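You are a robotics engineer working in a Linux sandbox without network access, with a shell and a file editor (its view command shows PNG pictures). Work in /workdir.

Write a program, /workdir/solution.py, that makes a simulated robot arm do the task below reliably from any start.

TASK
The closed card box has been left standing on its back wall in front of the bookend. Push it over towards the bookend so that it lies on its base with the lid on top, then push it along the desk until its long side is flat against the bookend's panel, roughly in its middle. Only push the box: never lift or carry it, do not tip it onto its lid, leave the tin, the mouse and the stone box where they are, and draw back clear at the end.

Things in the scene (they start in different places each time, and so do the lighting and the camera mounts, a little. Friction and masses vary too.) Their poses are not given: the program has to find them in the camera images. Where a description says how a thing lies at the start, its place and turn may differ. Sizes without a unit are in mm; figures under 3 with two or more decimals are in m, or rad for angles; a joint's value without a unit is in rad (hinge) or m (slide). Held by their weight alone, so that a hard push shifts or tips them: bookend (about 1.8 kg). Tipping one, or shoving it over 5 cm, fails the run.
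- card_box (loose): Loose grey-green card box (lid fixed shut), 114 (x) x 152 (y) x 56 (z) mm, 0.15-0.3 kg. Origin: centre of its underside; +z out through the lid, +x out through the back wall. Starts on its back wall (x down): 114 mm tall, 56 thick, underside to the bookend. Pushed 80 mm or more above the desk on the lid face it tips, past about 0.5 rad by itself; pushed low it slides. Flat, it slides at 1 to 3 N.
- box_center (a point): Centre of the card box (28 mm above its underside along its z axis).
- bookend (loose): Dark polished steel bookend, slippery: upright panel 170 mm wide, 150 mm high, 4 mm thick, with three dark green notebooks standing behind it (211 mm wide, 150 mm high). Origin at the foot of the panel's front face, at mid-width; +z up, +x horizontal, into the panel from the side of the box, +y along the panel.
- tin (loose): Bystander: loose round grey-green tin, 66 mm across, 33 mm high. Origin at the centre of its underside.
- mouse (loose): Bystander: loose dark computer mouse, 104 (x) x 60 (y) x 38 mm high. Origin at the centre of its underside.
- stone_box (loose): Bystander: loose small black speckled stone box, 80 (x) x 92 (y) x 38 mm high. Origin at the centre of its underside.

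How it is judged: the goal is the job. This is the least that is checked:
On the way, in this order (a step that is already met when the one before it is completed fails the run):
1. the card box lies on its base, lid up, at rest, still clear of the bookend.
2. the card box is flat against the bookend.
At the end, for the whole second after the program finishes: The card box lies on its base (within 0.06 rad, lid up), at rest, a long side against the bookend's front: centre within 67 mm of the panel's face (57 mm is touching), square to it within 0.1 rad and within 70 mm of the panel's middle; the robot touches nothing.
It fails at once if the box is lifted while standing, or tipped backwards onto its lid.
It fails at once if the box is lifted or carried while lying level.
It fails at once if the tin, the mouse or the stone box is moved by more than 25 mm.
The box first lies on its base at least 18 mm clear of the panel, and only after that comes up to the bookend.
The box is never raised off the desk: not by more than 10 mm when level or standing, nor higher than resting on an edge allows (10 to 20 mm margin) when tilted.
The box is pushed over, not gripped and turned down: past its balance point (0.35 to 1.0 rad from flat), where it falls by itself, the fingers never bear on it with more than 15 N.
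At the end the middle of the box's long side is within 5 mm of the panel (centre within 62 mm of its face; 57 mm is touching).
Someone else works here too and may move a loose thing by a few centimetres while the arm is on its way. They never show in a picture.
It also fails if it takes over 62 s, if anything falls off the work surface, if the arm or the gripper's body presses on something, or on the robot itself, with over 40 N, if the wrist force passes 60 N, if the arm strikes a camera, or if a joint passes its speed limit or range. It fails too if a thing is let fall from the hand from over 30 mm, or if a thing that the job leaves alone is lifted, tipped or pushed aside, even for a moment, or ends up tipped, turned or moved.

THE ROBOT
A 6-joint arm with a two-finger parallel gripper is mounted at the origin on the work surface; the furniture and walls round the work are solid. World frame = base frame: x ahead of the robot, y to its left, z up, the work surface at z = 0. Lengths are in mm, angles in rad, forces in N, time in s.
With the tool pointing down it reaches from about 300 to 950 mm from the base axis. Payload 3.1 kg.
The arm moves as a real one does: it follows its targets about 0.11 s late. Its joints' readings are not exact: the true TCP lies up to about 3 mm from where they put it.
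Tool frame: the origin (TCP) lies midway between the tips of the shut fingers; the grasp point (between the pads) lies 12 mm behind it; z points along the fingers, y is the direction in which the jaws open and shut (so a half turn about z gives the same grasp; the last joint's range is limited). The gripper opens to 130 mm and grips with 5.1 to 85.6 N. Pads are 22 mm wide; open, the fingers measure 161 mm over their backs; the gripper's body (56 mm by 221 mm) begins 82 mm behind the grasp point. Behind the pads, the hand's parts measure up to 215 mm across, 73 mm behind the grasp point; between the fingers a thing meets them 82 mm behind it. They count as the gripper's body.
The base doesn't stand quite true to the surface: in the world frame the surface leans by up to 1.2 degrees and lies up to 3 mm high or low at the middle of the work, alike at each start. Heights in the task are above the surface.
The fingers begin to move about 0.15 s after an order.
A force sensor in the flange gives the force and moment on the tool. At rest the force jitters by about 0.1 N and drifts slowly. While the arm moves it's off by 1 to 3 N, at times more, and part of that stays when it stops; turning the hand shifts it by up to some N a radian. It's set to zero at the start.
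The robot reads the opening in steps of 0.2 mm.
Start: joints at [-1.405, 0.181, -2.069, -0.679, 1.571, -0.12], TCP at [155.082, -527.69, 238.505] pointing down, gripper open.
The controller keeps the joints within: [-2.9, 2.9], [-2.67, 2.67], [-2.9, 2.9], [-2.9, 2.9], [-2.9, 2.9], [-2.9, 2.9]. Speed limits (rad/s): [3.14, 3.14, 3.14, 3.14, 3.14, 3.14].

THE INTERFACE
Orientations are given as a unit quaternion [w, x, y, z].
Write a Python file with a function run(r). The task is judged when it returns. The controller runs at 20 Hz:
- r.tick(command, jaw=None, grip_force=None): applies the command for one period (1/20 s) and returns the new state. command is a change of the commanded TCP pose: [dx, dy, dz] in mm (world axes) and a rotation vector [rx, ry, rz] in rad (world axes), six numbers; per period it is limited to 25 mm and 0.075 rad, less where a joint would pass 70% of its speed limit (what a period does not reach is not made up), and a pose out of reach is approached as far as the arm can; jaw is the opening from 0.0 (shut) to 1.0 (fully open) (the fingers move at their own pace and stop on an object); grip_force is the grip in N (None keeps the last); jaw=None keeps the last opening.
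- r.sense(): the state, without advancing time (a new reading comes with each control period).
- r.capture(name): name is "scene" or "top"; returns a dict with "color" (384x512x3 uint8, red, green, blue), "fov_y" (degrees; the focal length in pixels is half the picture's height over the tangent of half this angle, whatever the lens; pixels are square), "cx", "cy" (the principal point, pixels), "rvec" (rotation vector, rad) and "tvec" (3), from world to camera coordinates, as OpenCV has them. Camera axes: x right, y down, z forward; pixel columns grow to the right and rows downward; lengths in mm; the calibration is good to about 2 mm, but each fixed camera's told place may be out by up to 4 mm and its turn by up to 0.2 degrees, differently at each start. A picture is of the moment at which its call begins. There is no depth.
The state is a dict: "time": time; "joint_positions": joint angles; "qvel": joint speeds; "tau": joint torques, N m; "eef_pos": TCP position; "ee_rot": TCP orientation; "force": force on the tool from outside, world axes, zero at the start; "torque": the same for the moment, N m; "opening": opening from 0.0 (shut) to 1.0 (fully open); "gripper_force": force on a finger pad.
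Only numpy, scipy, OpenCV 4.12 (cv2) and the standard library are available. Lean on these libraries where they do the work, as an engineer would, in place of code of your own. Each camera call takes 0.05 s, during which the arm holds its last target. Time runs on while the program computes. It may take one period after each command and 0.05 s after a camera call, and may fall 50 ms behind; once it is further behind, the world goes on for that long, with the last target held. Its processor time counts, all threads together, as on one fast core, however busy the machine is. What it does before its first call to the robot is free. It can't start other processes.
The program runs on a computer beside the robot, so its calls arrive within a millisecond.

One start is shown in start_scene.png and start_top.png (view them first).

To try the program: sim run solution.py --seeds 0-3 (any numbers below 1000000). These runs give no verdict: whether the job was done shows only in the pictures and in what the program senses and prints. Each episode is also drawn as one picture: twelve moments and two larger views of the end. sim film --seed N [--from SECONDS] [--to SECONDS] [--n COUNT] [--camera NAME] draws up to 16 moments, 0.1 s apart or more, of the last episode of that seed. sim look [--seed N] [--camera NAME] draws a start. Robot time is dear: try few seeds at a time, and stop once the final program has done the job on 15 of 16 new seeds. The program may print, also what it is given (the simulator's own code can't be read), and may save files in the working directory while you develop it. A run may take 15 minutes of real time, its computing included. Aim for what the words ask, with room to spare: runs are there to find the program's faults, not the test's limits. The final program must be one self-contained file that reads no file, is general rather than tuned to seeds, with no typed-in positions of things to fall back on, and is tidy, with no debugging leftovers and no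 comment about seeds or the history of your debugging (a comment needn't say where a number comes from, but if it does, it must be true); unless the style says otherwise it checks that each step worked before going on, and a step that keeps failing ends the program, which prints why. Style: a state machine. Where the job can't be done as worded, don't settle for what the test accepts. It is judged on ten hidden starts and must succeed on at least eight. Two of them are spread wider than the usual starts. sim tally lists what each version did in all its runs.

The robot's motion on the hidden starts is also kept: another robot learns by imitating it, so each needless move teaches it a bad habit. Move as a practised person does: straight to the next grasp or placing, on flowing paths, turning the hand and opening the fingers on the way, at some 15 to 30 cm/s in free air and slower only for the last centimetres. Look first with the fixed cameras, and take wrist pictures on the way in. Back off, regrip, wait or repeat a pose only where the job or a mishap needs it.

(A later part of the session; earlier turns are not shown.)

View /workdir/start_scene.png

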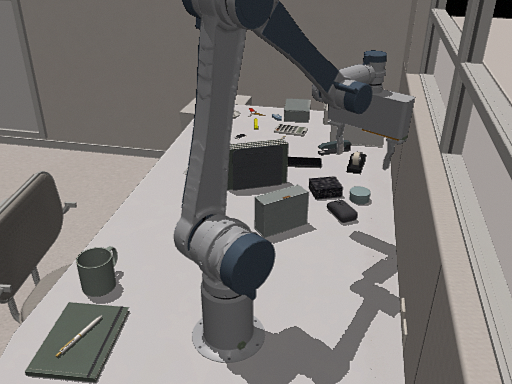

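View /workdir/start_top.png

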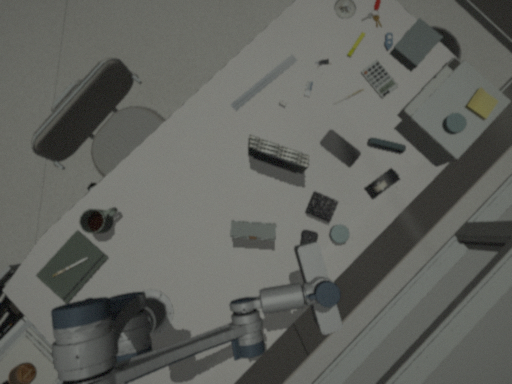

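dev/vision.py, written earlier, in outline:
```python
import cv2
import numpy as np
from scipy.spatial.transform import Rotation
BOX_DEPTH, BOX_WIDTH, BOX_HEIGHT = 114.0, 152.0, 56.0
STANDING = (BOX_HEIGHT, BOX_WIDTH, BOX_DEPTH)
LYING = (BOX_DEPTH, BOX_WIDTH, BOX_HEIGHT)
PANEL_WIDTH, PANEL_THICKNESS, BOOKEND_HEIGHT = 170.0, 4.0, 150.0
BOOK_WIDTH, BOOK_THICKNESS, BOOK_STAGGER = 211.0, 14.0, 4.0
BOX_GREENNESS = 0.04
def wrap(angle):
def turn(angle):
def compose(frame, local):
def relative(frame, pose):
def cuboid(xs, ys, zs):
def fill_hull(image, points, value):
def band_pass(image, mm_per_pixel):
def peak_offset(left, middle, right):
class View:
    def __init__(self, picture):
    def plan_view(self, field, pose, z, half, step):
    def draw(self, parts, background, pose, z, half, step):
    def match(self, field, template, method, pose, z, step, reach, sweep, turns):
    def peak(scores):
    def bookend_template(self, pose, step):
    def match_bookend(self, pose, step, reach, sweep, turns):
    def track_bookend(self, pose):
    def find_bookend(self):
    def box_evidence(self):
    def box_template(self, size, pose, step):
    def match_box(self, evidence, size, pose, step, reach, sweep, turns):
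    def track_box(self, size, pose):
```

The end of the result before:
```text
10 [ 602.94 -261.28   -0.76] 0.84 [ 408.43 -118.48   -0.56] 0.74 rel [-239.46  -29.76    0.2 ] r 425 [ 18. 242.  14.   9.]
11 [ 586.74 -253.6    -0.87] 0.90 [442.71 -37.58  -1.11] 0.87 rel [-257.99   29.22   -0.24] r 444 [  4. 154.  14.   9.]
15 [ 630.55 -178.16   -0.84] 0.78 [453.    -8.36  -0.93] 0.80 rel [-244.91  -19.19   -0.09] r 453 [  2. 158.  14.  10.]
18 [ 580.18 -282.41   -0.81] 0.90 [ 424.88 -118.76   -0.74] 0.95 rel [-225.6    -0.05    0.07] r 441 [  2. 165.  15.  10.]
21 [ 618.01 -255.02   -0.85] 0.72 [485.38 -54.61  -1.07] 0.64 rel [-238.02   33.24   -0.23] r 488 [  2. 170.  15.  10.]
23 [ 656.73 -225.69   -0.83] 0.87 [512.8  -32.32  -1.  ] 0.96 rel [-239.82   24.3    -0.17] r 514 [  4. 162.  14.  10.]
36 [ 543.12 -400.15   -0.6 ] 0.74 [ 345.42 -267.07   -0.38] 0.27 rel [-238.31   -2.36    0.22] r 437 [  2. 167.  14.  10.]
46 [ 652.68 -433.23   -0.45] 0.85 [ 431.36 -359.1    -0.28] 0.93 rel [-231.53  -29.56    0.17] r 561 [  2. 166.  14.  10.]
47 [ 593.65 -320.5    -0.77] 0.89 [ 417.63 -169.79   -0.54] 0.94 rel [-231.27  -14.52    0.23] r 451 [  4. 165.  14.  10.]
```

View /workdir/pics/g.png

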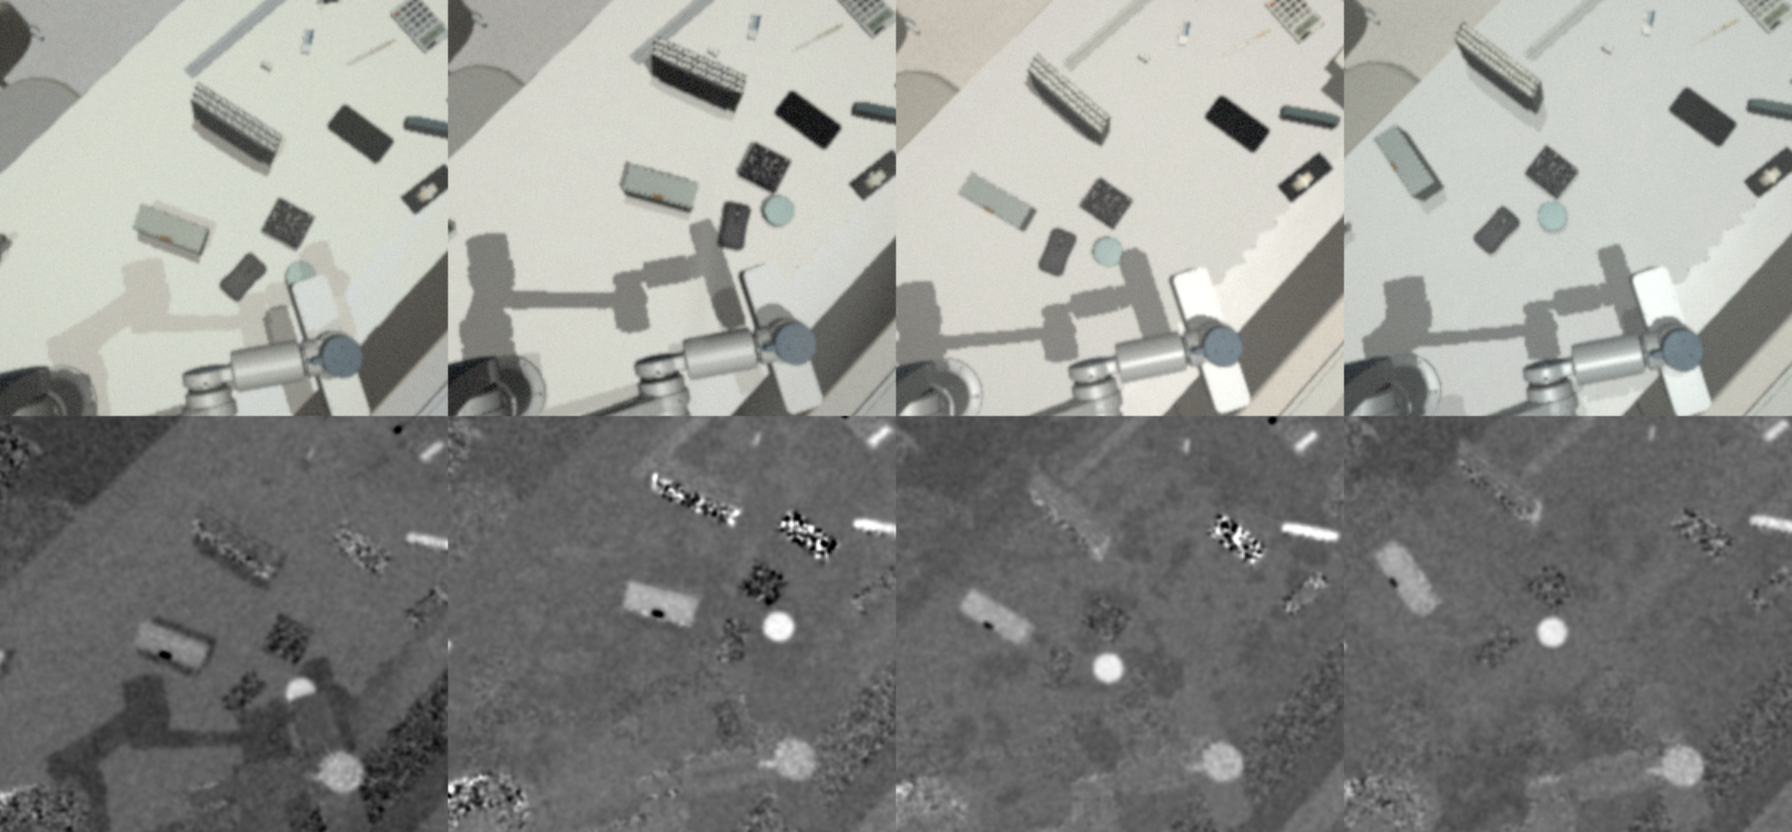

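```bash
cd /workdir; cat > dev/proto.py <<'E'
import numpy as np, pickle, time, sys
exec(open('dev/vision.py').read())
from scipy.optimize import lsq_linear
from scipy.interpolate import BPoly
def run(r):
    log=[];pics=[]
    s=r.sense()
    R0=Rotation.from_quat(s['ee_rot'],scalar_first=True)
    ax=R0.as_matrix()[:,0]
    cmd=np.r_[s['eef_pos'],np.arctan2(ax[1],ax[0])]
    def look(tag):
        st=r.sense(); p=r.capture('top'); pics.append((tag,st,p,r.capture('scene') if tag[0]=='!' else None)); return View(p)
    def go(p,jaw=None):
        nonlocal cmd
        d=p-cmd; cmd=p.copy(); st=r.tick([d[0],d[1],d[2],0,0,d[3]],jaw); log.append((cmd.copy(),st)); return st
    def W(fr,l): 
        q=compose(fr,(l[0],l[1],l[3])); return np.array([q[0],q[1],l[2],q[2]])
    def loc(fr):
        q=relative(fr,cmd[[0,1,3]]); return np.array([q[0],q[1],cmd[2],q[2]])
    def bez(fr,P,T,tag,every=8):
        b=BPoly(np.array(P,float)[:,None,:],[0,1]); n=int(T*20)
        for i in range(1,n+1):
            u=i/n; go(W(fr,b(u*u*(3-2*u))),105/130)
            if i%every==0: look(tag)
    v=look('!start'); be,_=v.find_bookend(); bx,_=v.find_box(be); print(be,bx,relative(be,bx))
    p0=loc(bx)
    bez(bx,[p0,(-80,p0[1]*.6,p0[2],p0[3]*.3),(-100,0,130,0),(-62,0,95,0)],2.6,'app')
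    for i in range(4): go(cmd)
    v=look('!pre'); print(v.track_box(STANDING,bx),v.track_bookend(be))
    for x in np.arange(-62,-39,3.): go(W(bx,(x,0,95,0)))
    for t in np.arange(0,.72,.04): go(W(bx,(28-11-56*np.cos(t)+95*np.sin(t),0,56*np.sin(t)+95*np.cos(t),0)))
    for i in range(4): go(cmd); look('fall')
    fl=compose(bx,(85,0,0))
    bez(fl,[loc(fl),(-85,0,110,0),(-100,0,60,0),(-90,0,26,0)],1.0,'down',5)
    for i in range(3): go(cmd)
    v=look('!flat'); print(fl,v.track_box(LYING,fl),v.track_bookend(be))
    for x in np.arange(-90,-68,3.): go(W(fl,(x,0,26,0)))
    q=relative(be,fl); N=10; D=-57-8-q[0]; h=D/N; c2=6000
    L=np.tril(np.ones((N,N)))
    Th=np.c_[-57/c2*h*L,-h/c2*L]; Y=h*L@(Th-0.5*np.diff(Th,axis=0,prepend=0))+np.c_[h*L,0*L]
    y0=q[1]+q[2]*h*np.arange(1,N+1)
    A=np.vstack([Y[-1],Th[-1]*1000,np.diag([3]*N+[3/60]*N)]); b=np.r_[-y0[-1],-q[2]*1000,np.zeros(2*N)]
    bd=np.r_[[.5]*N,[48]*N]; u=lsq_linear(A,b,(-bd,bd)).x
    xs=q[0]+h*np.arange(N+1); ys=np.r_[q[1],y0+Y@u]; ts=np.r_[q[2],q[2]+Th@u]; print(q,np.round(u,2),ys[-1],ts[-1])
    x=q[0];i=0;F=[]
    while x<-57+12:
        x+=3 if x<-57-15 else .7; i+=1
        p=compose(compose(be,(x,np.interp(x,xs,ys),np.interp(x,xs,ts))),(-68,0,0))
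        st=go(np.array([p[0],p[1],26,p[2]])); f=-st['force'][:2]@turn(be[2])[:,0]
        if x<-57-15:
            F.append(f)
            if i%10==0: look('push')
        elif f>np.median(F)+4: print('contact',x);break
    for i in range(4): go(cmd)
    look('!touch')
    p0=loc(be); bez(be,[p0,p0+(-40,0,0,0),p0+(-60,0,60,0),p0+(-80,0,150,0)],1.2,'out')
    for i in range(4): go(cmd)
    v=look('!end'); e,sc=v.track_box(LYING,compose(be,(-57,0,0))); print(relative(be,e),sc,relative(be,v.track_bookend(be)[0]))
    pickle.dump((log,pics,be,bx),open('data/p_%d.pkl'%be[0],'wb'))
E
sim run dev/proto.py --seeds 13,20; ls pics data
```

```text
seed 13: ran (13.37 s, 0.12 s of it while the program computed)
  peaks (forces smoothed over 0.04 s; joint_speed as a share of its limit): {'wrist_N': 21.97, 'joint_speed': 0.48}
  printed:
    [ 678.11230627 -215.27763991   -0.68564314] [500.5647777  -20.85690207  -0.98695905] [-260.52547719   38.06604706   -0.30131591]
    (array([498.41135049, -21.78385085,  -0.98050709]), np.float32(0.73085225)) (array([ 678.36730395, -215.04310943,   -0.68636165]), np.float32(0.916129))
    [547.4192965  -91.77695613  -0.98695905] (array([546.89015908, -90.42497398,  -0.98407991]), np.float32(0.7794465)) (array([ 678.45704829, -214.97898831,   -0.68575764]), np.float32(0.91596234))
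    [-179.3550006    12.83999445   -0.30131591] [-1.200e-01 -1.000e-01 -7.000e-02 -5.000e-02 -2.000e-02  0.000e+00
      3.000e-02  5.000e-02  8.000e-02  1.000e-01 -2.232e+01 -2.074e+01
     -1.916e+01 -1.758e+01 -1.600e+01 -1.442e+01 -1.284e+01 -1.126e+01
     -9.680e+00 -8.100e+00] -0.18129772905166774 -9.58655450156165e-06
    contact -54.555000602425565
    [-5.73102696e+01  1.41961295e+00 -1.17234393e-02] 0.7872588 [0.42460258 0.42226813 0.00201712]
seed 20: ran (13.22 s, 0.12 s of it while the program computed)
  peaks (forces smoothed over 0.04 s; joint_speed as a share of its limit): {'wrist_N': 20.42, 'joint_speed': 0.24}
  printed:
    [ 5.85388012e+02 -3.59539012e+02 -5.13841038e-01] [ 3.51946232e+02 -2.68963190e+02 -2.06455571e-01] [-247.81616205  -35.86354782    0.30738547]
    (array([ 3.53100810e+02, -2.67757066e+02, -2.34246874e-01]), np.float32(0.971674)) (array([ 5.85313806e+02, -3.59686313e+02, -5.13940710e-01]), np.float32(0.8117216))
    [ 4.35141141e+02 -2.86387513e+02 -2.06455571e-01] (array([ 4.33973332e+02, -2.85265679e+02, -1.84135480e-01]), np.float32(0.83160275)) (array([ 5.85300544e+02, -3.59682042e+02, -5.13837591e-01]), np.float32(0.81489867))
    [-166.80029055  -10.14529427    0.30738547] [ 1.200e-01  1.000e-01  7.000e-02  4.000e-02  1.000e-02 -2.000e-02
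     -5.000e-02 -7.000e-02 -1.000e-01 -1.300e-01  2.640e+01  2.461e+01
      2.281e+01  2.102e+01  1.922e+01  1.743e+01  1.563e+01  1.384e+01
      1.204e+01  1.025e+01] 0.25979647982633836 1.3779915923883834e-05
    contact -53.30029055361952
    [-5.54020297e+01  1.69350314e+00 -1.29719923e-02] 0.8524217 [ 0.89415562 -0.15021612  0.0023882 ]
seed 13 drawn, picture: /workdir/pics/film_6_13.png
seed 20 drawn, picture: /workdir/pics/film_6_20.png
2 run
data:
g_1799213596867.pkl
g_1799213596873.pkl
g_1799213596913.pkl
g_1799213596958.pkl
p_585.pkl
p_678.pkl

pics:
film_6_13.png
film_6_20.png
g.png
look_1.png
m0.png
m1.png
r.png
v_scene.png
v_top.png
```

View /workdir/pics/film_6_20.png

```bash
cd /workdir; sim tally; cat > dev/pv.py <<'E'
import sys,glob,pickle; sys.path.insert(0,'dev')
from vision import *
np.set_printoptions(suppress=True,precision=2,linewidth=200)
for k,f in enumerate(sorted(glob.glob('data/p_*.pkl'))):
    log,pics,be,bx=pickle.load(open(f,'rb'))
    ims=[]
    for tag,st,p,sc in pics[2:]:
        im=cv2.resize(np.clip(p['color'][80:320,90:340,::-1]*1.6,0,255).astype(np.uint8),None,fx=1.3,fy=1.3,interpolation=cv2.INTER_CUBIC)
        cv2.putText(im,'%s %.2f'%(tag,st['time']),(5,15),0,.5,(0,0,255));ims.append(im)
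    while len(ims)%6: ims.append(ims[0]*0)
    cv2.imwrite('pics/p%d.png'%k,np.vstack([np.hstack(ims[i:i+6]) for i in range(0,len(ims),6)]))
    if k==0:
      for c,st in log[50:]:
        print('%.2f'%st['time'],relative(be,c[[0,1,3]]),'%.0f'%c[2],st['eef_pos']-c[:3],np.r_[turn(-c[3])@st['force'][:2],st['force'][2]],'%.3f'%st['torque'][2],'%.1f'%st['gripper_force'])
E
python3 dev/pv.py
```

View /workdir/pics/p0.png

View /workdir/pics/p1.png

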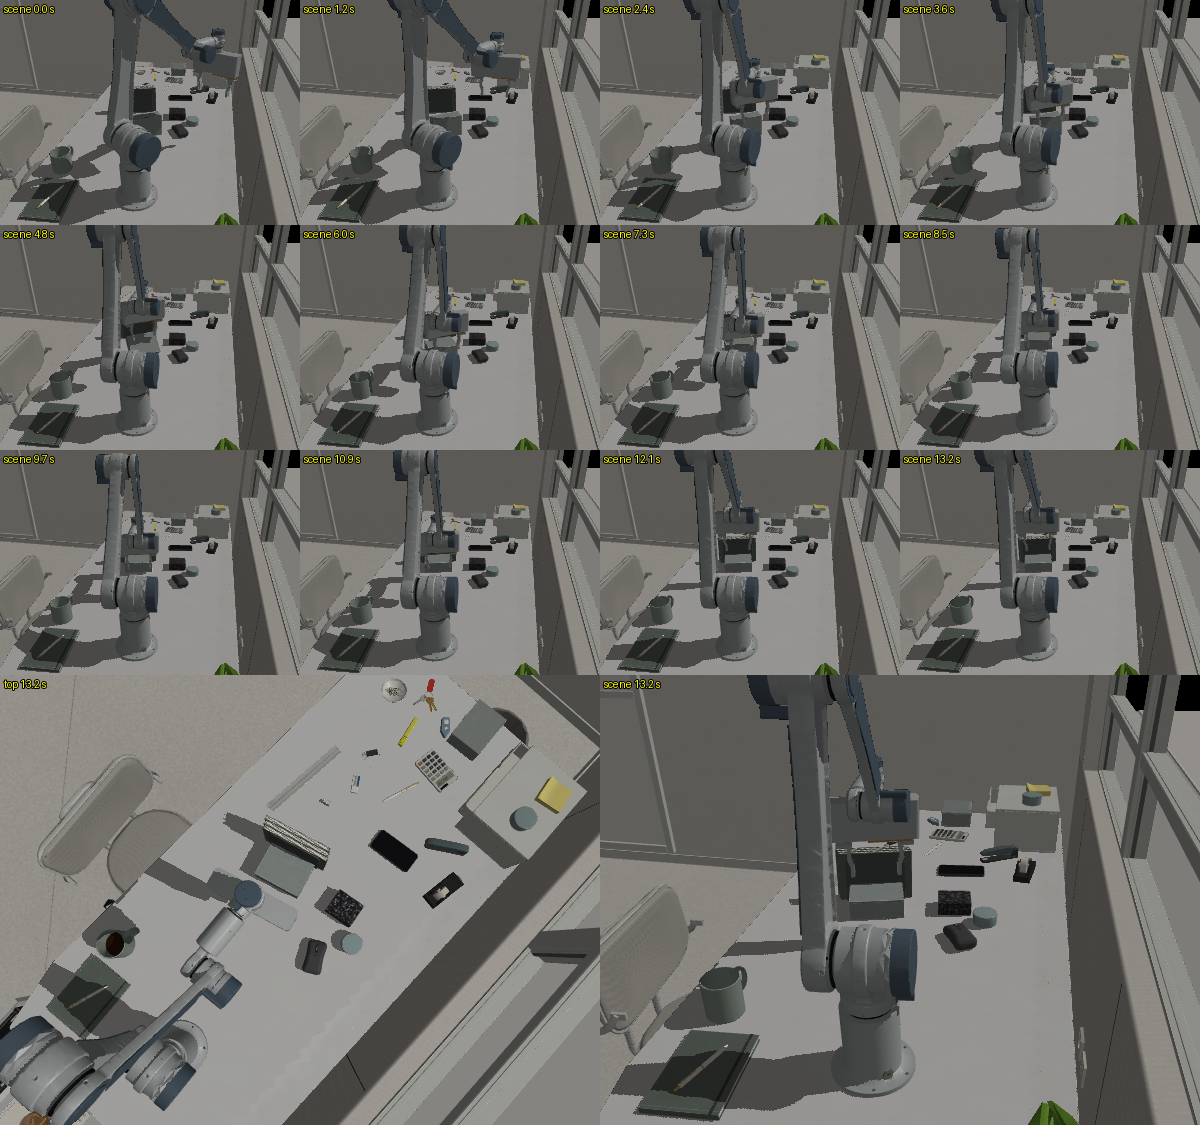

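```text
version 1, dev/grab.py: 4 runs, on seeds 0-3; peak wrist force 0 N, highest fall 0 mm, largest shift of a thing to be left alone 0 mm
version 2, dev/proto.py: 2 runs, on seeds 13,20; peak wrist force 22 N, highest fall 11 mm, largest shift of a thing to be left alone 0 mm
The program as it stands hasn't run.
3.08 [-307.03  -54.66    0.31] 95 [-2.37 -0.69  3.66] [-4.48 -6.66  1.61] -0.053 0.0
3.12 [-306.91  -54.62    0.31] 95 [-2.17 -0.53  3.14] [-5.07 -6.55  1.54] -0.062 0.0
3.17 [-306.91  -54.62    0.31] 95 [-1.98 -0.44  2.72] [-5.1  -6.67  0.68] -0.060 0.0
3.23 [-306.91  -54.62    0.31] 95 [-1.89 -0.41  2.53] [-5.06 -6.56  0.89] -0.054 0.0
3.27 [-306.91  -54.62    0.31] 95 [-1.84 -0.42  2.46] [-4.81 -6.51  0.91] -0.055 0.0
3.33 [-306.91  -54.62    0.31] 95 [-1.82 -0.42  2.45] [-4.81 -6.56  1.08] -0.047 0.0
3.48 [-306.91  -54.62    0.31] 95 [-1.83 -0.43  2.44] [-4.81 -6.54  1.11] -0.050 0.0
3.52 [-304.05  -53.72    0.31] 95 [-4.75  0.17  2.43] [-5.48 -6.62  0.64] -0.049 0.0
3.58 [-301.19  -52.81    0.31] 95 [-6.81 -0.11  2.75] [-5.14 -6.81  1.28] -0.048 0.0
3.62 [-298.33  -51.9     0.31] 95 [-7.67 -0.85  3.14] [-4.03 -6.55  0.88] -0.051 0.0
3.67 [-295.47  -50.99    0.31] 95 [-7.71 -0.71  3.12] [-5.14 -6.28  0.32] -0.056 0.0
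3.73 [-292.61  -50.08    0.31] 95 [-7.36 -0.31  3.04] [-4.06 -6.68  0.23] -0.040 0.0
3.77 [-289.75  -49.18    0.31] 95 [-6.79  0.24  2.98] [-3.95 -5.47  1.52] -0.066 0.0
3.83 [-286.89  -48.27    0.31] 95 [-6.83  0.27  2.91] [-5.53 -7.18  1.57] -0.062 0.0
3.88 [-284.99  -47.66    0.31] 95 [-5.87  0.11  2.87] [-5.39 -6.25  0.99] -0.072 0.0
3.92 [-281.32  -46.5     0.31] 97 [-7.06  0.38  0.68] [-4.43 -6.62  0.84] -0.053 0.0
3.98 [-277.58  -45.31    0.31] 99 [-8.38  0.8  -1.13] [-4.85 -4.94  0.28] -0.063 0.4
4.03 [-273.76  -44.1     0.31] 101 [-10.07   0.53  -2.18] [-6.05 -5.93 -0.94] -0.071 0.3
4.08 [-269.88  -42.87    0.31] 103 [-10.29   0.43  -2.09] [-5.18 -5.92  0.43] -0.044 0.5
4.12 [-265.94  -41.62    0.31] 104 [-10.31   0.34  -1.74] [-5.42 -5.98  0.52] -0.044 0.4
4.17 [-261.94  -40.35    0.31] 106 [-10.4    0.31  -1.36] [-5.71 -7.04  0.71] -0.056 0.4
4.22 [-257.89  -39.06    0.31] 107 [-10.43   0.28  -0.89] [-4.71 -6.27 -0.06] -0.061 0.3
4.28 [-253.8   -37.76    0.31] 108 [-10.34   0.34  -0.39] [-4.79 -7.45  0.14] -0.053 0.2
4.33 [-249.67  -36.45    0.31] 109 [-10.27   0.44   0.1 ] [-5.16 -6.22 -0.07] -0.068 0.1
4.38 [-245.51  -35.13    0.31] 109 [-10.23   0.53   0.63] [-5.44 -6.36  0.21] -0.069 0.1
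4.42 [-241.34  -33.81    0.31] 110 [-10.12   0.55   1.52] [-4.46 -5.84 -0.54] -0.042 0.1
4.47 [-237.14  -32.48    0.31] 110 [-9.91  0.43  2.49] [-5.2  -5.72  1.17] -0.064 0.1
4.53 [-232.94  -31.14    0.31] 110 [-9.85  0.42  3.05] [-4.57 -4.61  0.99] -0.053 0.0
4.58 [-228.74  -29.81    0.31] 110 [-9.84  0.45  3.4 ] [-4.72 -4.91  0.09] -0.053 0.0
4.62 [-224.54  -28.47    0.31] 110 [-9.78  0.58  3.66] [-3.84 -5.64 -0.08] -0.050 0.0
4.67 [-220.35  -27.14    0.31] 110 [-9.55  0.88  3.87] [-4.81 -5.86  0.05] -0.049 0.0
4.72 [-216.18  -25.82    0.31] 109 [-9.14  1.34  4.08] [-4.59 -5.95  0.07] -0.073 0.0
4.78 [-216.18  -25.82    0.31] 109 [-4.82  0.59  3.59] [-2.62 -6.21  0.13] -0.056 0.0
4.88 [-216.18  -25.82    0.31] 109 [-1.29 -0.4   2.95] [-3.55 -5.98  0.23] -0.044 0.0
4.97 [-216.18  -25.82    0.31] 109 [-1.12 -0.56  2.69] [-4.7  -6.2   0.31] -0.048 0.0
5.08 [-216.18  -25.82    0.31] 109 [-1.2  -0.71  2.69] [-4.69 -6.38  0.53] -0.045 0.0
5.17 [-216.87  -26.04    0.31] 109 [-0.55 -0.95  2.7 ] [-4.76 -6.26  0.45] -0.053 0.0
5.22 [-218.8   -26.65    0.31] 109 [ 1.4  -1.4   2.75] [-4.76 -6.73  0.72] -0.046 0.0
5.28 [-221.75  -27.59    0.31] 109 [ 4.19 -2.06  3.01] [-3.22 -6.8   0.95] -0.046 0.0
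5.33 [-225.48  -28.77    0.31] 108 [ 6.02 -2.26  3.24] [-3.5  -6.58  0.41] -0.047 0.0
5.38 [-229.72  -30.12    0.31] 106 [ 7.36 -2.45  4.38] [-3.85 -7.07  0.16] -0.037 0.0
5.47 [-234.19  -31.54    0.31] 103 [ 4.77 -2.21  5.11] [-5.89 -6.46  0.37] -0.059 0.0
5.53 [-238.65  -32.95    0.31] 99 [ 7.24 -2.74  8.75] [-4.44 -6.05  1.61] -0.043 0.0
5.58 [-242.86  -34.29    0.31] 94 [ 8.19 -3.23 12.14] [-4.5  -6.19  1.87] -0.047 0.0
5.62 [-246.63  -35.49    0.31] 88 [ 7.92 -3.18 14.68] [-4.68 -6.39  2.23] -0.041 0.0
5.67 [-249.82  -36.5     0.31] 81 [ 7.06 -3.03 16.78] [-5.63 -6.99  1.63] -0.047 0.0
5.78 [-252.31  -37.29    0.31] 73 [ 2.36 -2.02 13.38] [-6.62 -5.79  0.28] -0.067 0.0
5.83 [-254.07  -37.85    0.31] 65 [ 2.44 -3.51 17.64] [-4.63 -6.73  1.7 ] -0.057 0.0
5.88 [-255.11  -38.18    0.31] 57 [ 2.81 -2.36 19.25] [-4.27 -5.26  1.7 ] -0.047 0.0
5.92 [-255.49  -38.3     0.31] 50 [ 1.27 -2.12 19.15] [-4.16 -7.42  0.27] -0.050 0.0
5.97 [-255.33  -38.25    0.31] 43 [-0.16 -1.83 18.18] [-5.1  -6.2   0.39] -0.051 0.0
6.08 [-254.79  -38.08    0.31] 37 [-2.04 -1.06 11.49] [-5.78 -5.64 -1.07] -0.060 0.0
6.12 [-254.06  -37.84    0.31] 32 [-2.75 -2.12 12.79] [-4.18 -6.54  1.14] -0.036 0.0
6.17 [-253.33  -37.61    0.31] 29 [-2.3 -1.5 11.8] [-3.99 -6.22  1.17] -0.042 0.0
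6.22 [-252.79  -37.44    0.31] 27 [-2.63 -1.69  9.64] [-4.81 -6.22  1.52] -0.054 0.0
6.28 [-252.58  -37.38    0.31] 26 [-2.39 -1.78  6.98] [-5.12 -5.57  0.5 ] -0.061 0.0
6.38 [-252.58  -37.38    0.31] 26 [-1.78 -1.59  3.65] [-4.89 -6.05  0.21] -0.059 0.0
6.42 [-252.58  -37.38    0.31] 26 [-1.58 -1.6   3.31] [-4.51 -5.92  0.5 ] -0.053 0.0
6.47 [-252.58  -37.38    0.31] 26 [-1.44 -1.57  3.21] [-4.6  -6.26  0.51] -0.046 0.0
6.62 [-252.58  -37.38    0.31] 26 [-1.25 -1.38  3.07] [-4.48 -6.49  0.58] -0.040 0.0
6.67 [-249.72  -36.47    0.31] 26 [-4.15 -0.68  3.02] [-4.4  -6.67  0.39] -0.045 0.0
6.72 [-246.86  -35.56    0.31] 26 [-6.72 -0.01  3.  ] [-5.98 -6.28  0.68] -0.053 0.0
6.78 [-244.    -34.65    0.31] 26 [-8.25  0.01  2.66] [-5.71 -5.63  0.74] -0.057 0.0
6.83 [-241.14  -33.75    0.31] 26 [-8.58  0.17  2.28] [-5.24 -5.78  0.12] -0.059 0.0
6.88 [-238.28  -32.84    0.31] 26 [-8.25  0.59  1.94] [-5.75 -6.75  0.07] -0.072 0.0
6.92 [-235.43  -31.93    0.31] 26 [-7.63  1.18  1.73] [-5.05 -6.36  0.49] -0.047 0.0
6.97 [-232.57  -31.02    0.31] 26 [-7.53  1.07  1.75] [-5.7  -6.89  0.45] -0.068 0.0
7.03 [-228.95  -28.42    0.29] 26 [-8.88 -0.1   1.86] [-5.21 -7.26  1.35] -0.043 0.0
7.08 [-226.27  -26.12    0.27] 26 [-9.08 -1.4   1.97] [-5.05 -6.73 -0.37] -0.059 0.0
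7.12 [-223.56  -23.81    0.26] 26 [-9.69 -2.5   2.04] [-8.73 -9.19  2.32] 0.116 1.4
7.17 [-220.83  -21.72    0.24] 26 [-9.69 -2.47  2.06] [-6.13 -6.09  2.31] -0.010 1.2
7.22 [-218.06  -19.76    0.23] 26 [-9.64 -2.32  2.08] [-6.27 -6.27  2.25] -0.017 1.3
7.28 [-215.29  -17.8     0.21] 26 [-9.6 -2.2  2.1] [-7.39 -6.09  2.53] -0.008 1.4
7.33 [-212.49  -15.91    0.2 ] 26 [-9.58 -2.08  2.11] [-6.88 -6.94  1.39] 0.003 1.4
7.38 [-209.66  -14.29    0.18] 26 [-9.46 -1.77  2.13] [-6.98 -6.55  2.36] -0.000 1.4
7.42 [-206.82  -12.66    0.17] 26 [-9.38 -1.55  2.18] [-5.38 -6.27  2.4 ] 0.008 1.2
7.47 [-203.97  -11.03    0.16] 26 [-9.28 -1.4   2.24] [-5.99 -6.4   1.73] -0.034 0.7
7.58 [-201.09   -9.67    0.14] 26 [-6.28 -0.73  2.6 ] [-3.14 -6.   -1.27] -0.004 0.4
7.62 [-198.2    -8.37    0.13] 26 [-7.61 -0.53  2.57] [-4.3  -5.27 -0.6 ] 0.016 0.5
7.67 [-195.3    -7.07    0.12] 26 [-8.27 -0.75  2.75] [-4.71 -5.65 -0.76] -0.027 0.5
7.72 [-192.38   -5.89    0.11] 26 [-8.1  -0.67  3.06] [-4.98 -5.13 -0.45] -0.032 0.4
7.78 [-189.46   -4.9     0.1 ] 26 [-7.78 -0.5   3.36] [-4.53 -5.04  0.43] -0.021 0.4
7.83 [-186.52   -3.9     0.09] 26 [-7.61 -0.34  3.42] [-5.09 -4.74  0.02] -0.033 0.4
7.88 [-183.58   -2.91    0.08] 26 [-7.54 -0.23  3.36] [-4.39 -4.75 -0.24] -0.006 0.5
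7.92 [-180.62   -2.21    0.07] 26 [-7.38  0.11  3.27] [-5.41 -5.52 -0.58] -0.017 0.5
7.97 [-177.66   -1.5     0.06] 26 [-7.29  0.35  3.15] [-4.41 -4.87 -0.1 ] -0.024 0.5
8.03 [-174.69   -0.8     0.06] 26 [-7.3   0.44  3.08] [-5.58 -5.33  1.74] -0.001 1.1
8.12 [-171.72   -0.27    0.05] 26 [-5.17  0.03  3.1 ] [-4.62 -4.91  1.81] 0.004 0.9
8.18 [-168.74    0.16    0.04] 26 [-6.42  0.73  2.91] [-6.45 -4.6   2.5 ] 0.016 1.5
8.22 [-165.76    0.59    0.04] 26 [-6.96  1.06  2.8 ] [-6.22 -5.24  3.07] 0.013 1.5
8.28 [-162.77    0.96    0.03] 26 [-7.02  1.18  2.81] [-6.78 -5.65  3.02] 0.001 1.4
8.32 [-159.78    1.13    0.03] 26 [-6.9   1.38  2.81] [-6.65 -5.1   3.13] 0.013 1.5
8.38 [-156.79    1.3     0.02] 26 [-6.8   1.52  2.8 ] [-5.83 -5.1   3.05] 0.016 1.3
8.43 [-153.79    1.47    0.02] 26 [-6.77  1.59  2.76] [-5.78 -4.75  2.54] 0.025 1.4
8.47 [-150.79    1.44    0.01] 26 [-6.65  1.8   2.75] [-6.49 -5.05  2.99] 0.005 1.5
8.53 [-147.8     1.37    0.01] 26 [-6.57  1.96  2.73] [-6.25 -4.2   2.28] 0.006 1.4
8.57 [-144.8     1.3     0.01] 26 [-6.53  2.05  2.71] [-6.16 -5.27  2.3 ] 0.024 1.5
8.68 [-141.8     1.12    0.  ] 26 [-4.64  1.09  2.72] [-4.56 -5.38  1.01] -0.002 0.9
8.72 [-138.8     0.83    0.  ] 26 [-5.73  2.01  2.61] [-7.6  -4.73  2.19] -0.003 1.5
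8.78 [-138.1     0.76    0.  ] 26 [-4.31  1.12  2.58] [-4.56 -5.01  0.68] 0.007 0.9
8.82 [-137.4     0.69    0.  ] 26 [-3.06  0.27  2.63] [-3.46 -4.82 -0.07] -0.011 0.4
8.88 [-136.7     0.62    0.  ] 26 [-2.62 -0.03  2.6 ] [-4.01 -5.65  0.  ] -0.002 0.5
8.93 [-136.      0.55    0.  ] 26 [-2.53 -0.08  2.59] [-5.14 -5.51  0.72] -0.013 0.8
8.97 [-135.3     0.48    0.  ] 26 [-2.52 -0.09  2.59] [-4.28 -5.58  0.44] 0.006 0.8
9.03 [-134.6     0.42    0.  ] 26 [-2.52 -0.09  2.59] [-4.08 -5.27  0.48] 0.012 0.7
9.07 [-133.9     0.35    0.  ] 26 [-2.51 -0.09  2.59] [-4.1  -4.98  0.09] 0.001 0.6
9.12 [-133.2     0.28    0.  ] 26 [-2.51 -0.1   2.6 ] [-3.92 -4.88 -0.47] -0.005 0.6
9.18 [-132.5     0.26    0.  ] 26 [-2.52 -0.15  2.61] [-4.69 -4.98 -0.6 ] -0.022 0.5
9.22 [-131.8     0.26    0.  ] 26 [-2.55 -0.2   2.61] [-4.68 -4.38 -0.35] -0.031 0.5
9.28 [-131.1     0.26    0.  ] 26 [-2.57 -0.24  2.63] [-4.43 -4.28  0.03] -0.025 0.5
9.32 [-130.4     0.26    0.  ] 26 [-2.58 -0.27  2.64] [-4.32 -4.78  0.27] -0.019 0.5
9.38 [-129.7     0.26    0.  ] 26 [-2.57 -0.28  2.65] [-3.63 -5.17  0.91] -0.012 0.5
9.43 [-129.      0.26    0.  ] 26 [-2.57 -0.29  2.66] [-3.56 -4.92  0.72] -0.009 0.5
9.47 [-128.3     0.26    0.  ] 26 [-2.56 -0.28  2.67] [-3.65 -4.56  0.48] -0.018 0.5
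9.53 [-127.6     0.26    0.  ] 26 [-2.56 -0.28  2.67] [-3.79 -4.7   0.26] -0.022 0.5
9.57 [-126.9     0.26    0.  ] 26 [-2.55 -0.28  2.68] [-3.71 -4.49  0.16] -0.018 0.5
9.62 [-126.2     0.26    0.  ] 26 [-2.55 -0.28  2.69] [-3.75 -4.9  -0.33] -0.022 0.5
9.68 [-125.5     0.26    0.  ] 26 [-2.55 -0.28  2.69] [-3.57 -4.9  -0.32] -0.011 0.5
9.72 [-124.8     0.26    0.  ] 26 [-2.54 -0.28  2.69] [-3.53 -5.06 -0.19] -0.011 0.5
9.78 [-124.1     0.26    0.  ] 26 [-2.54 -0.28  2.69] [-3.85 -5.06  0.07] -0.010 0.5
9.82 [-123.4     0.26    0.  ] 26 [-2.54 -0.27  2.7 ] [-4.41 -4.94 -0.3 ] -0.026 0.5
9.88 [-122.7     0.26    0.  ] 26 [-2.54 -0.27  2.7 ] [-4.2  -5.32 -0.25] -0.025 0.5
9.93 [-122.      0.26    0.  ] 26 [-2.53 -0.27  2.7 ] [-4.01 -5.4   0.13] -0.017 0.5
9.97 [-121.3     0.26    0.  ] 26 [-3.08 -0.02  2.55] [-11.92  -5.09   6.83] 0.074 4.3
10.03 [-121.3     0.26    0.  ] 26 [-3.05 -0.04  2.49] [-16.46  -4.87  11.92] 0.081 6.8
10.07 [-121.3     0.26    0.  ] 26 [-3.06 -0.05  2.42] [-17.61  -4.81  12.15] 0.092 7.3
10.12 [-121.3     0.26    0.  ] 26 [-3.06 -0.05  2.38] [-17.93  -5.13  12.98] 0.102 7.6
10.18 [-121.3     0.26    0.  ] 26 [-3.05 -0.05  2.38] [-18.65  -4.96  13.51] 0.100 7.7
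10.32 [-121.91    0.26    0.  ] 26 [-2.53 -0.35  2.37] [-18.66  -4.94  13.72] 0.098 7.8
10.38 [-123.64    0.26    0.  ] 26 [-1.02 -1.2   2.3 ] [-18.48  -4.81  13.83] 0.094 7.8
10.43 [-126.35    0.26    0.  ] 26 [ 1.31 -2.5   2.02] [-13.08  -5.67   9.05] 0.069 5.0
10.47 [-129.87    0.26    0.  ] 27 [ 4.15 -3.95  1.32] [-2.16 -5.49 -0.02] -0.032 0.0
10.53 [-134.03    0.26    0.  ] 28 [ 6.46 -4.35  0.2 ] [-1.28 -6.05 -0.87] -0.021 0.0
10.57 [-138.66    0.26    0.  ] 30 [ 7.78 -4.13 -1.42] [-1.8  -4.88  0.27] -0.007 0.0
10.62 [-143.61    0.26    0.  ] 33 [ 8.28 -4.36 -3.22] [-2.87 -4.94 -0.57] -0.028 0.0
10.68 [-148.73    0.26    0.  ] 38 [ 8.41 -4.7  -5.22] [-2.78 -4.84 -1.13] -0.025 0.0
10.78 [-153.9     0.26    0.  ] 43 [ 5.74 -3.85 -4.52] [-2.05 -4.67  0.44] -0.021 0.0
10.82 [-159.01    0.26    0.  ] 50 [ 7.42 -5.07 -8.03] [-2.4  -4.77 -1.02] -0.015 0.0
10.88 [-164.      0.26    0.  ] 58 [  8.13  -5.75 -10.93] [-2.7  -5.38 -0.29] -0.030 0.0
10.93 [-168.8     0.26    0.  ] 67 [  8.12  -5.83 -13.65] [-3.19 -4.4  -0.48] -0.022 0.0
10.97 [-173.37    0.26    0.  ] 78 [  7.89  -5.76 -16.  ] [-2.8  -4.74 -1.93] -0.030 0.0
11.03 [-177.67    0.26    0.  ] 89 [  7.56  -5.62 -17.95] [-1.79 -5.04 -1.16] -0.017 0.0
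11.07 [-181.68    0.26    0.  ] 101 [  7.18  -5.44 -19.43] [-3.19 -5.51 -1.29] -0.014 0.0
11.12 [-185.4     0.26    0.  ] 113 [  6.76  -5.24 -20.36] [-3.62 -5.48 -0.09] -0.011 0.0
11.22 [-188.79    0.26    0.  ] 125 [  4.95  -4.3  -11.91] [-1.62 -5.25  3.74] -0.025 0.0
11.28 [-191.85    0.26    0.  ] 136 [  3.84  -3.35 -17.76] [-3.04 -4.65 -0.99] -0.029 0.0
11.32 [-194.54    0.26    0.  ] 147 [  2.9   -2.61 -19.67] [-4.06 -5.17 -0.77] -0.019 0.0
11.38 [-196.85    0.26    0.  ] 157 [  2.52  -2.33 -18.71] [-2.41 -5.5   0.55] -0.023 0.0
11.43 [-198.72    0.26    0.  ] 165 [  2.14  -2.15 -16.2 ] [-2.45 -5.81  0.28] -0.015 0.0
11.47 [-200.12    0.26    0.  ] 171 [  1.55  -1.82 -12.81] [-1.34 -5.53  1.71] -0.010 0.0
11.53 [-201.      0.26    0.  ] 175 [ 0.79 -1.38 -8.68] [-1.89 -5.28  2.2 ] -0.022 0.0
11.57 [-201.3     0.26    0.  ] 176 [-0.08 -0.87 -3.89] [-2.96 -5.11  2.35] -0.028 0.0
11.68 [-201.3     0.26    0.  ] 176 [-1.3  -0.29  1.76] [-3.07 -3.98  0.86] -0.033 0.0
11.72 [-201.3     0.26    0.  ] 176 [-1.64 -0.19  2.12] [-2.48 -4.68  0.5 ] -0.019 0.0
11.78 [-201.3     0.26    0.  ] 176 [-1.79 -0.21  2.1 ] [-2.71 -4.74 -0.03] -0.018 0.0
11.82 [-201.3     0.26    0.  ] 176 [-1.81 -0.32  2.13] [-3.03 -4.72  0.07] -0.019 0.0
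```

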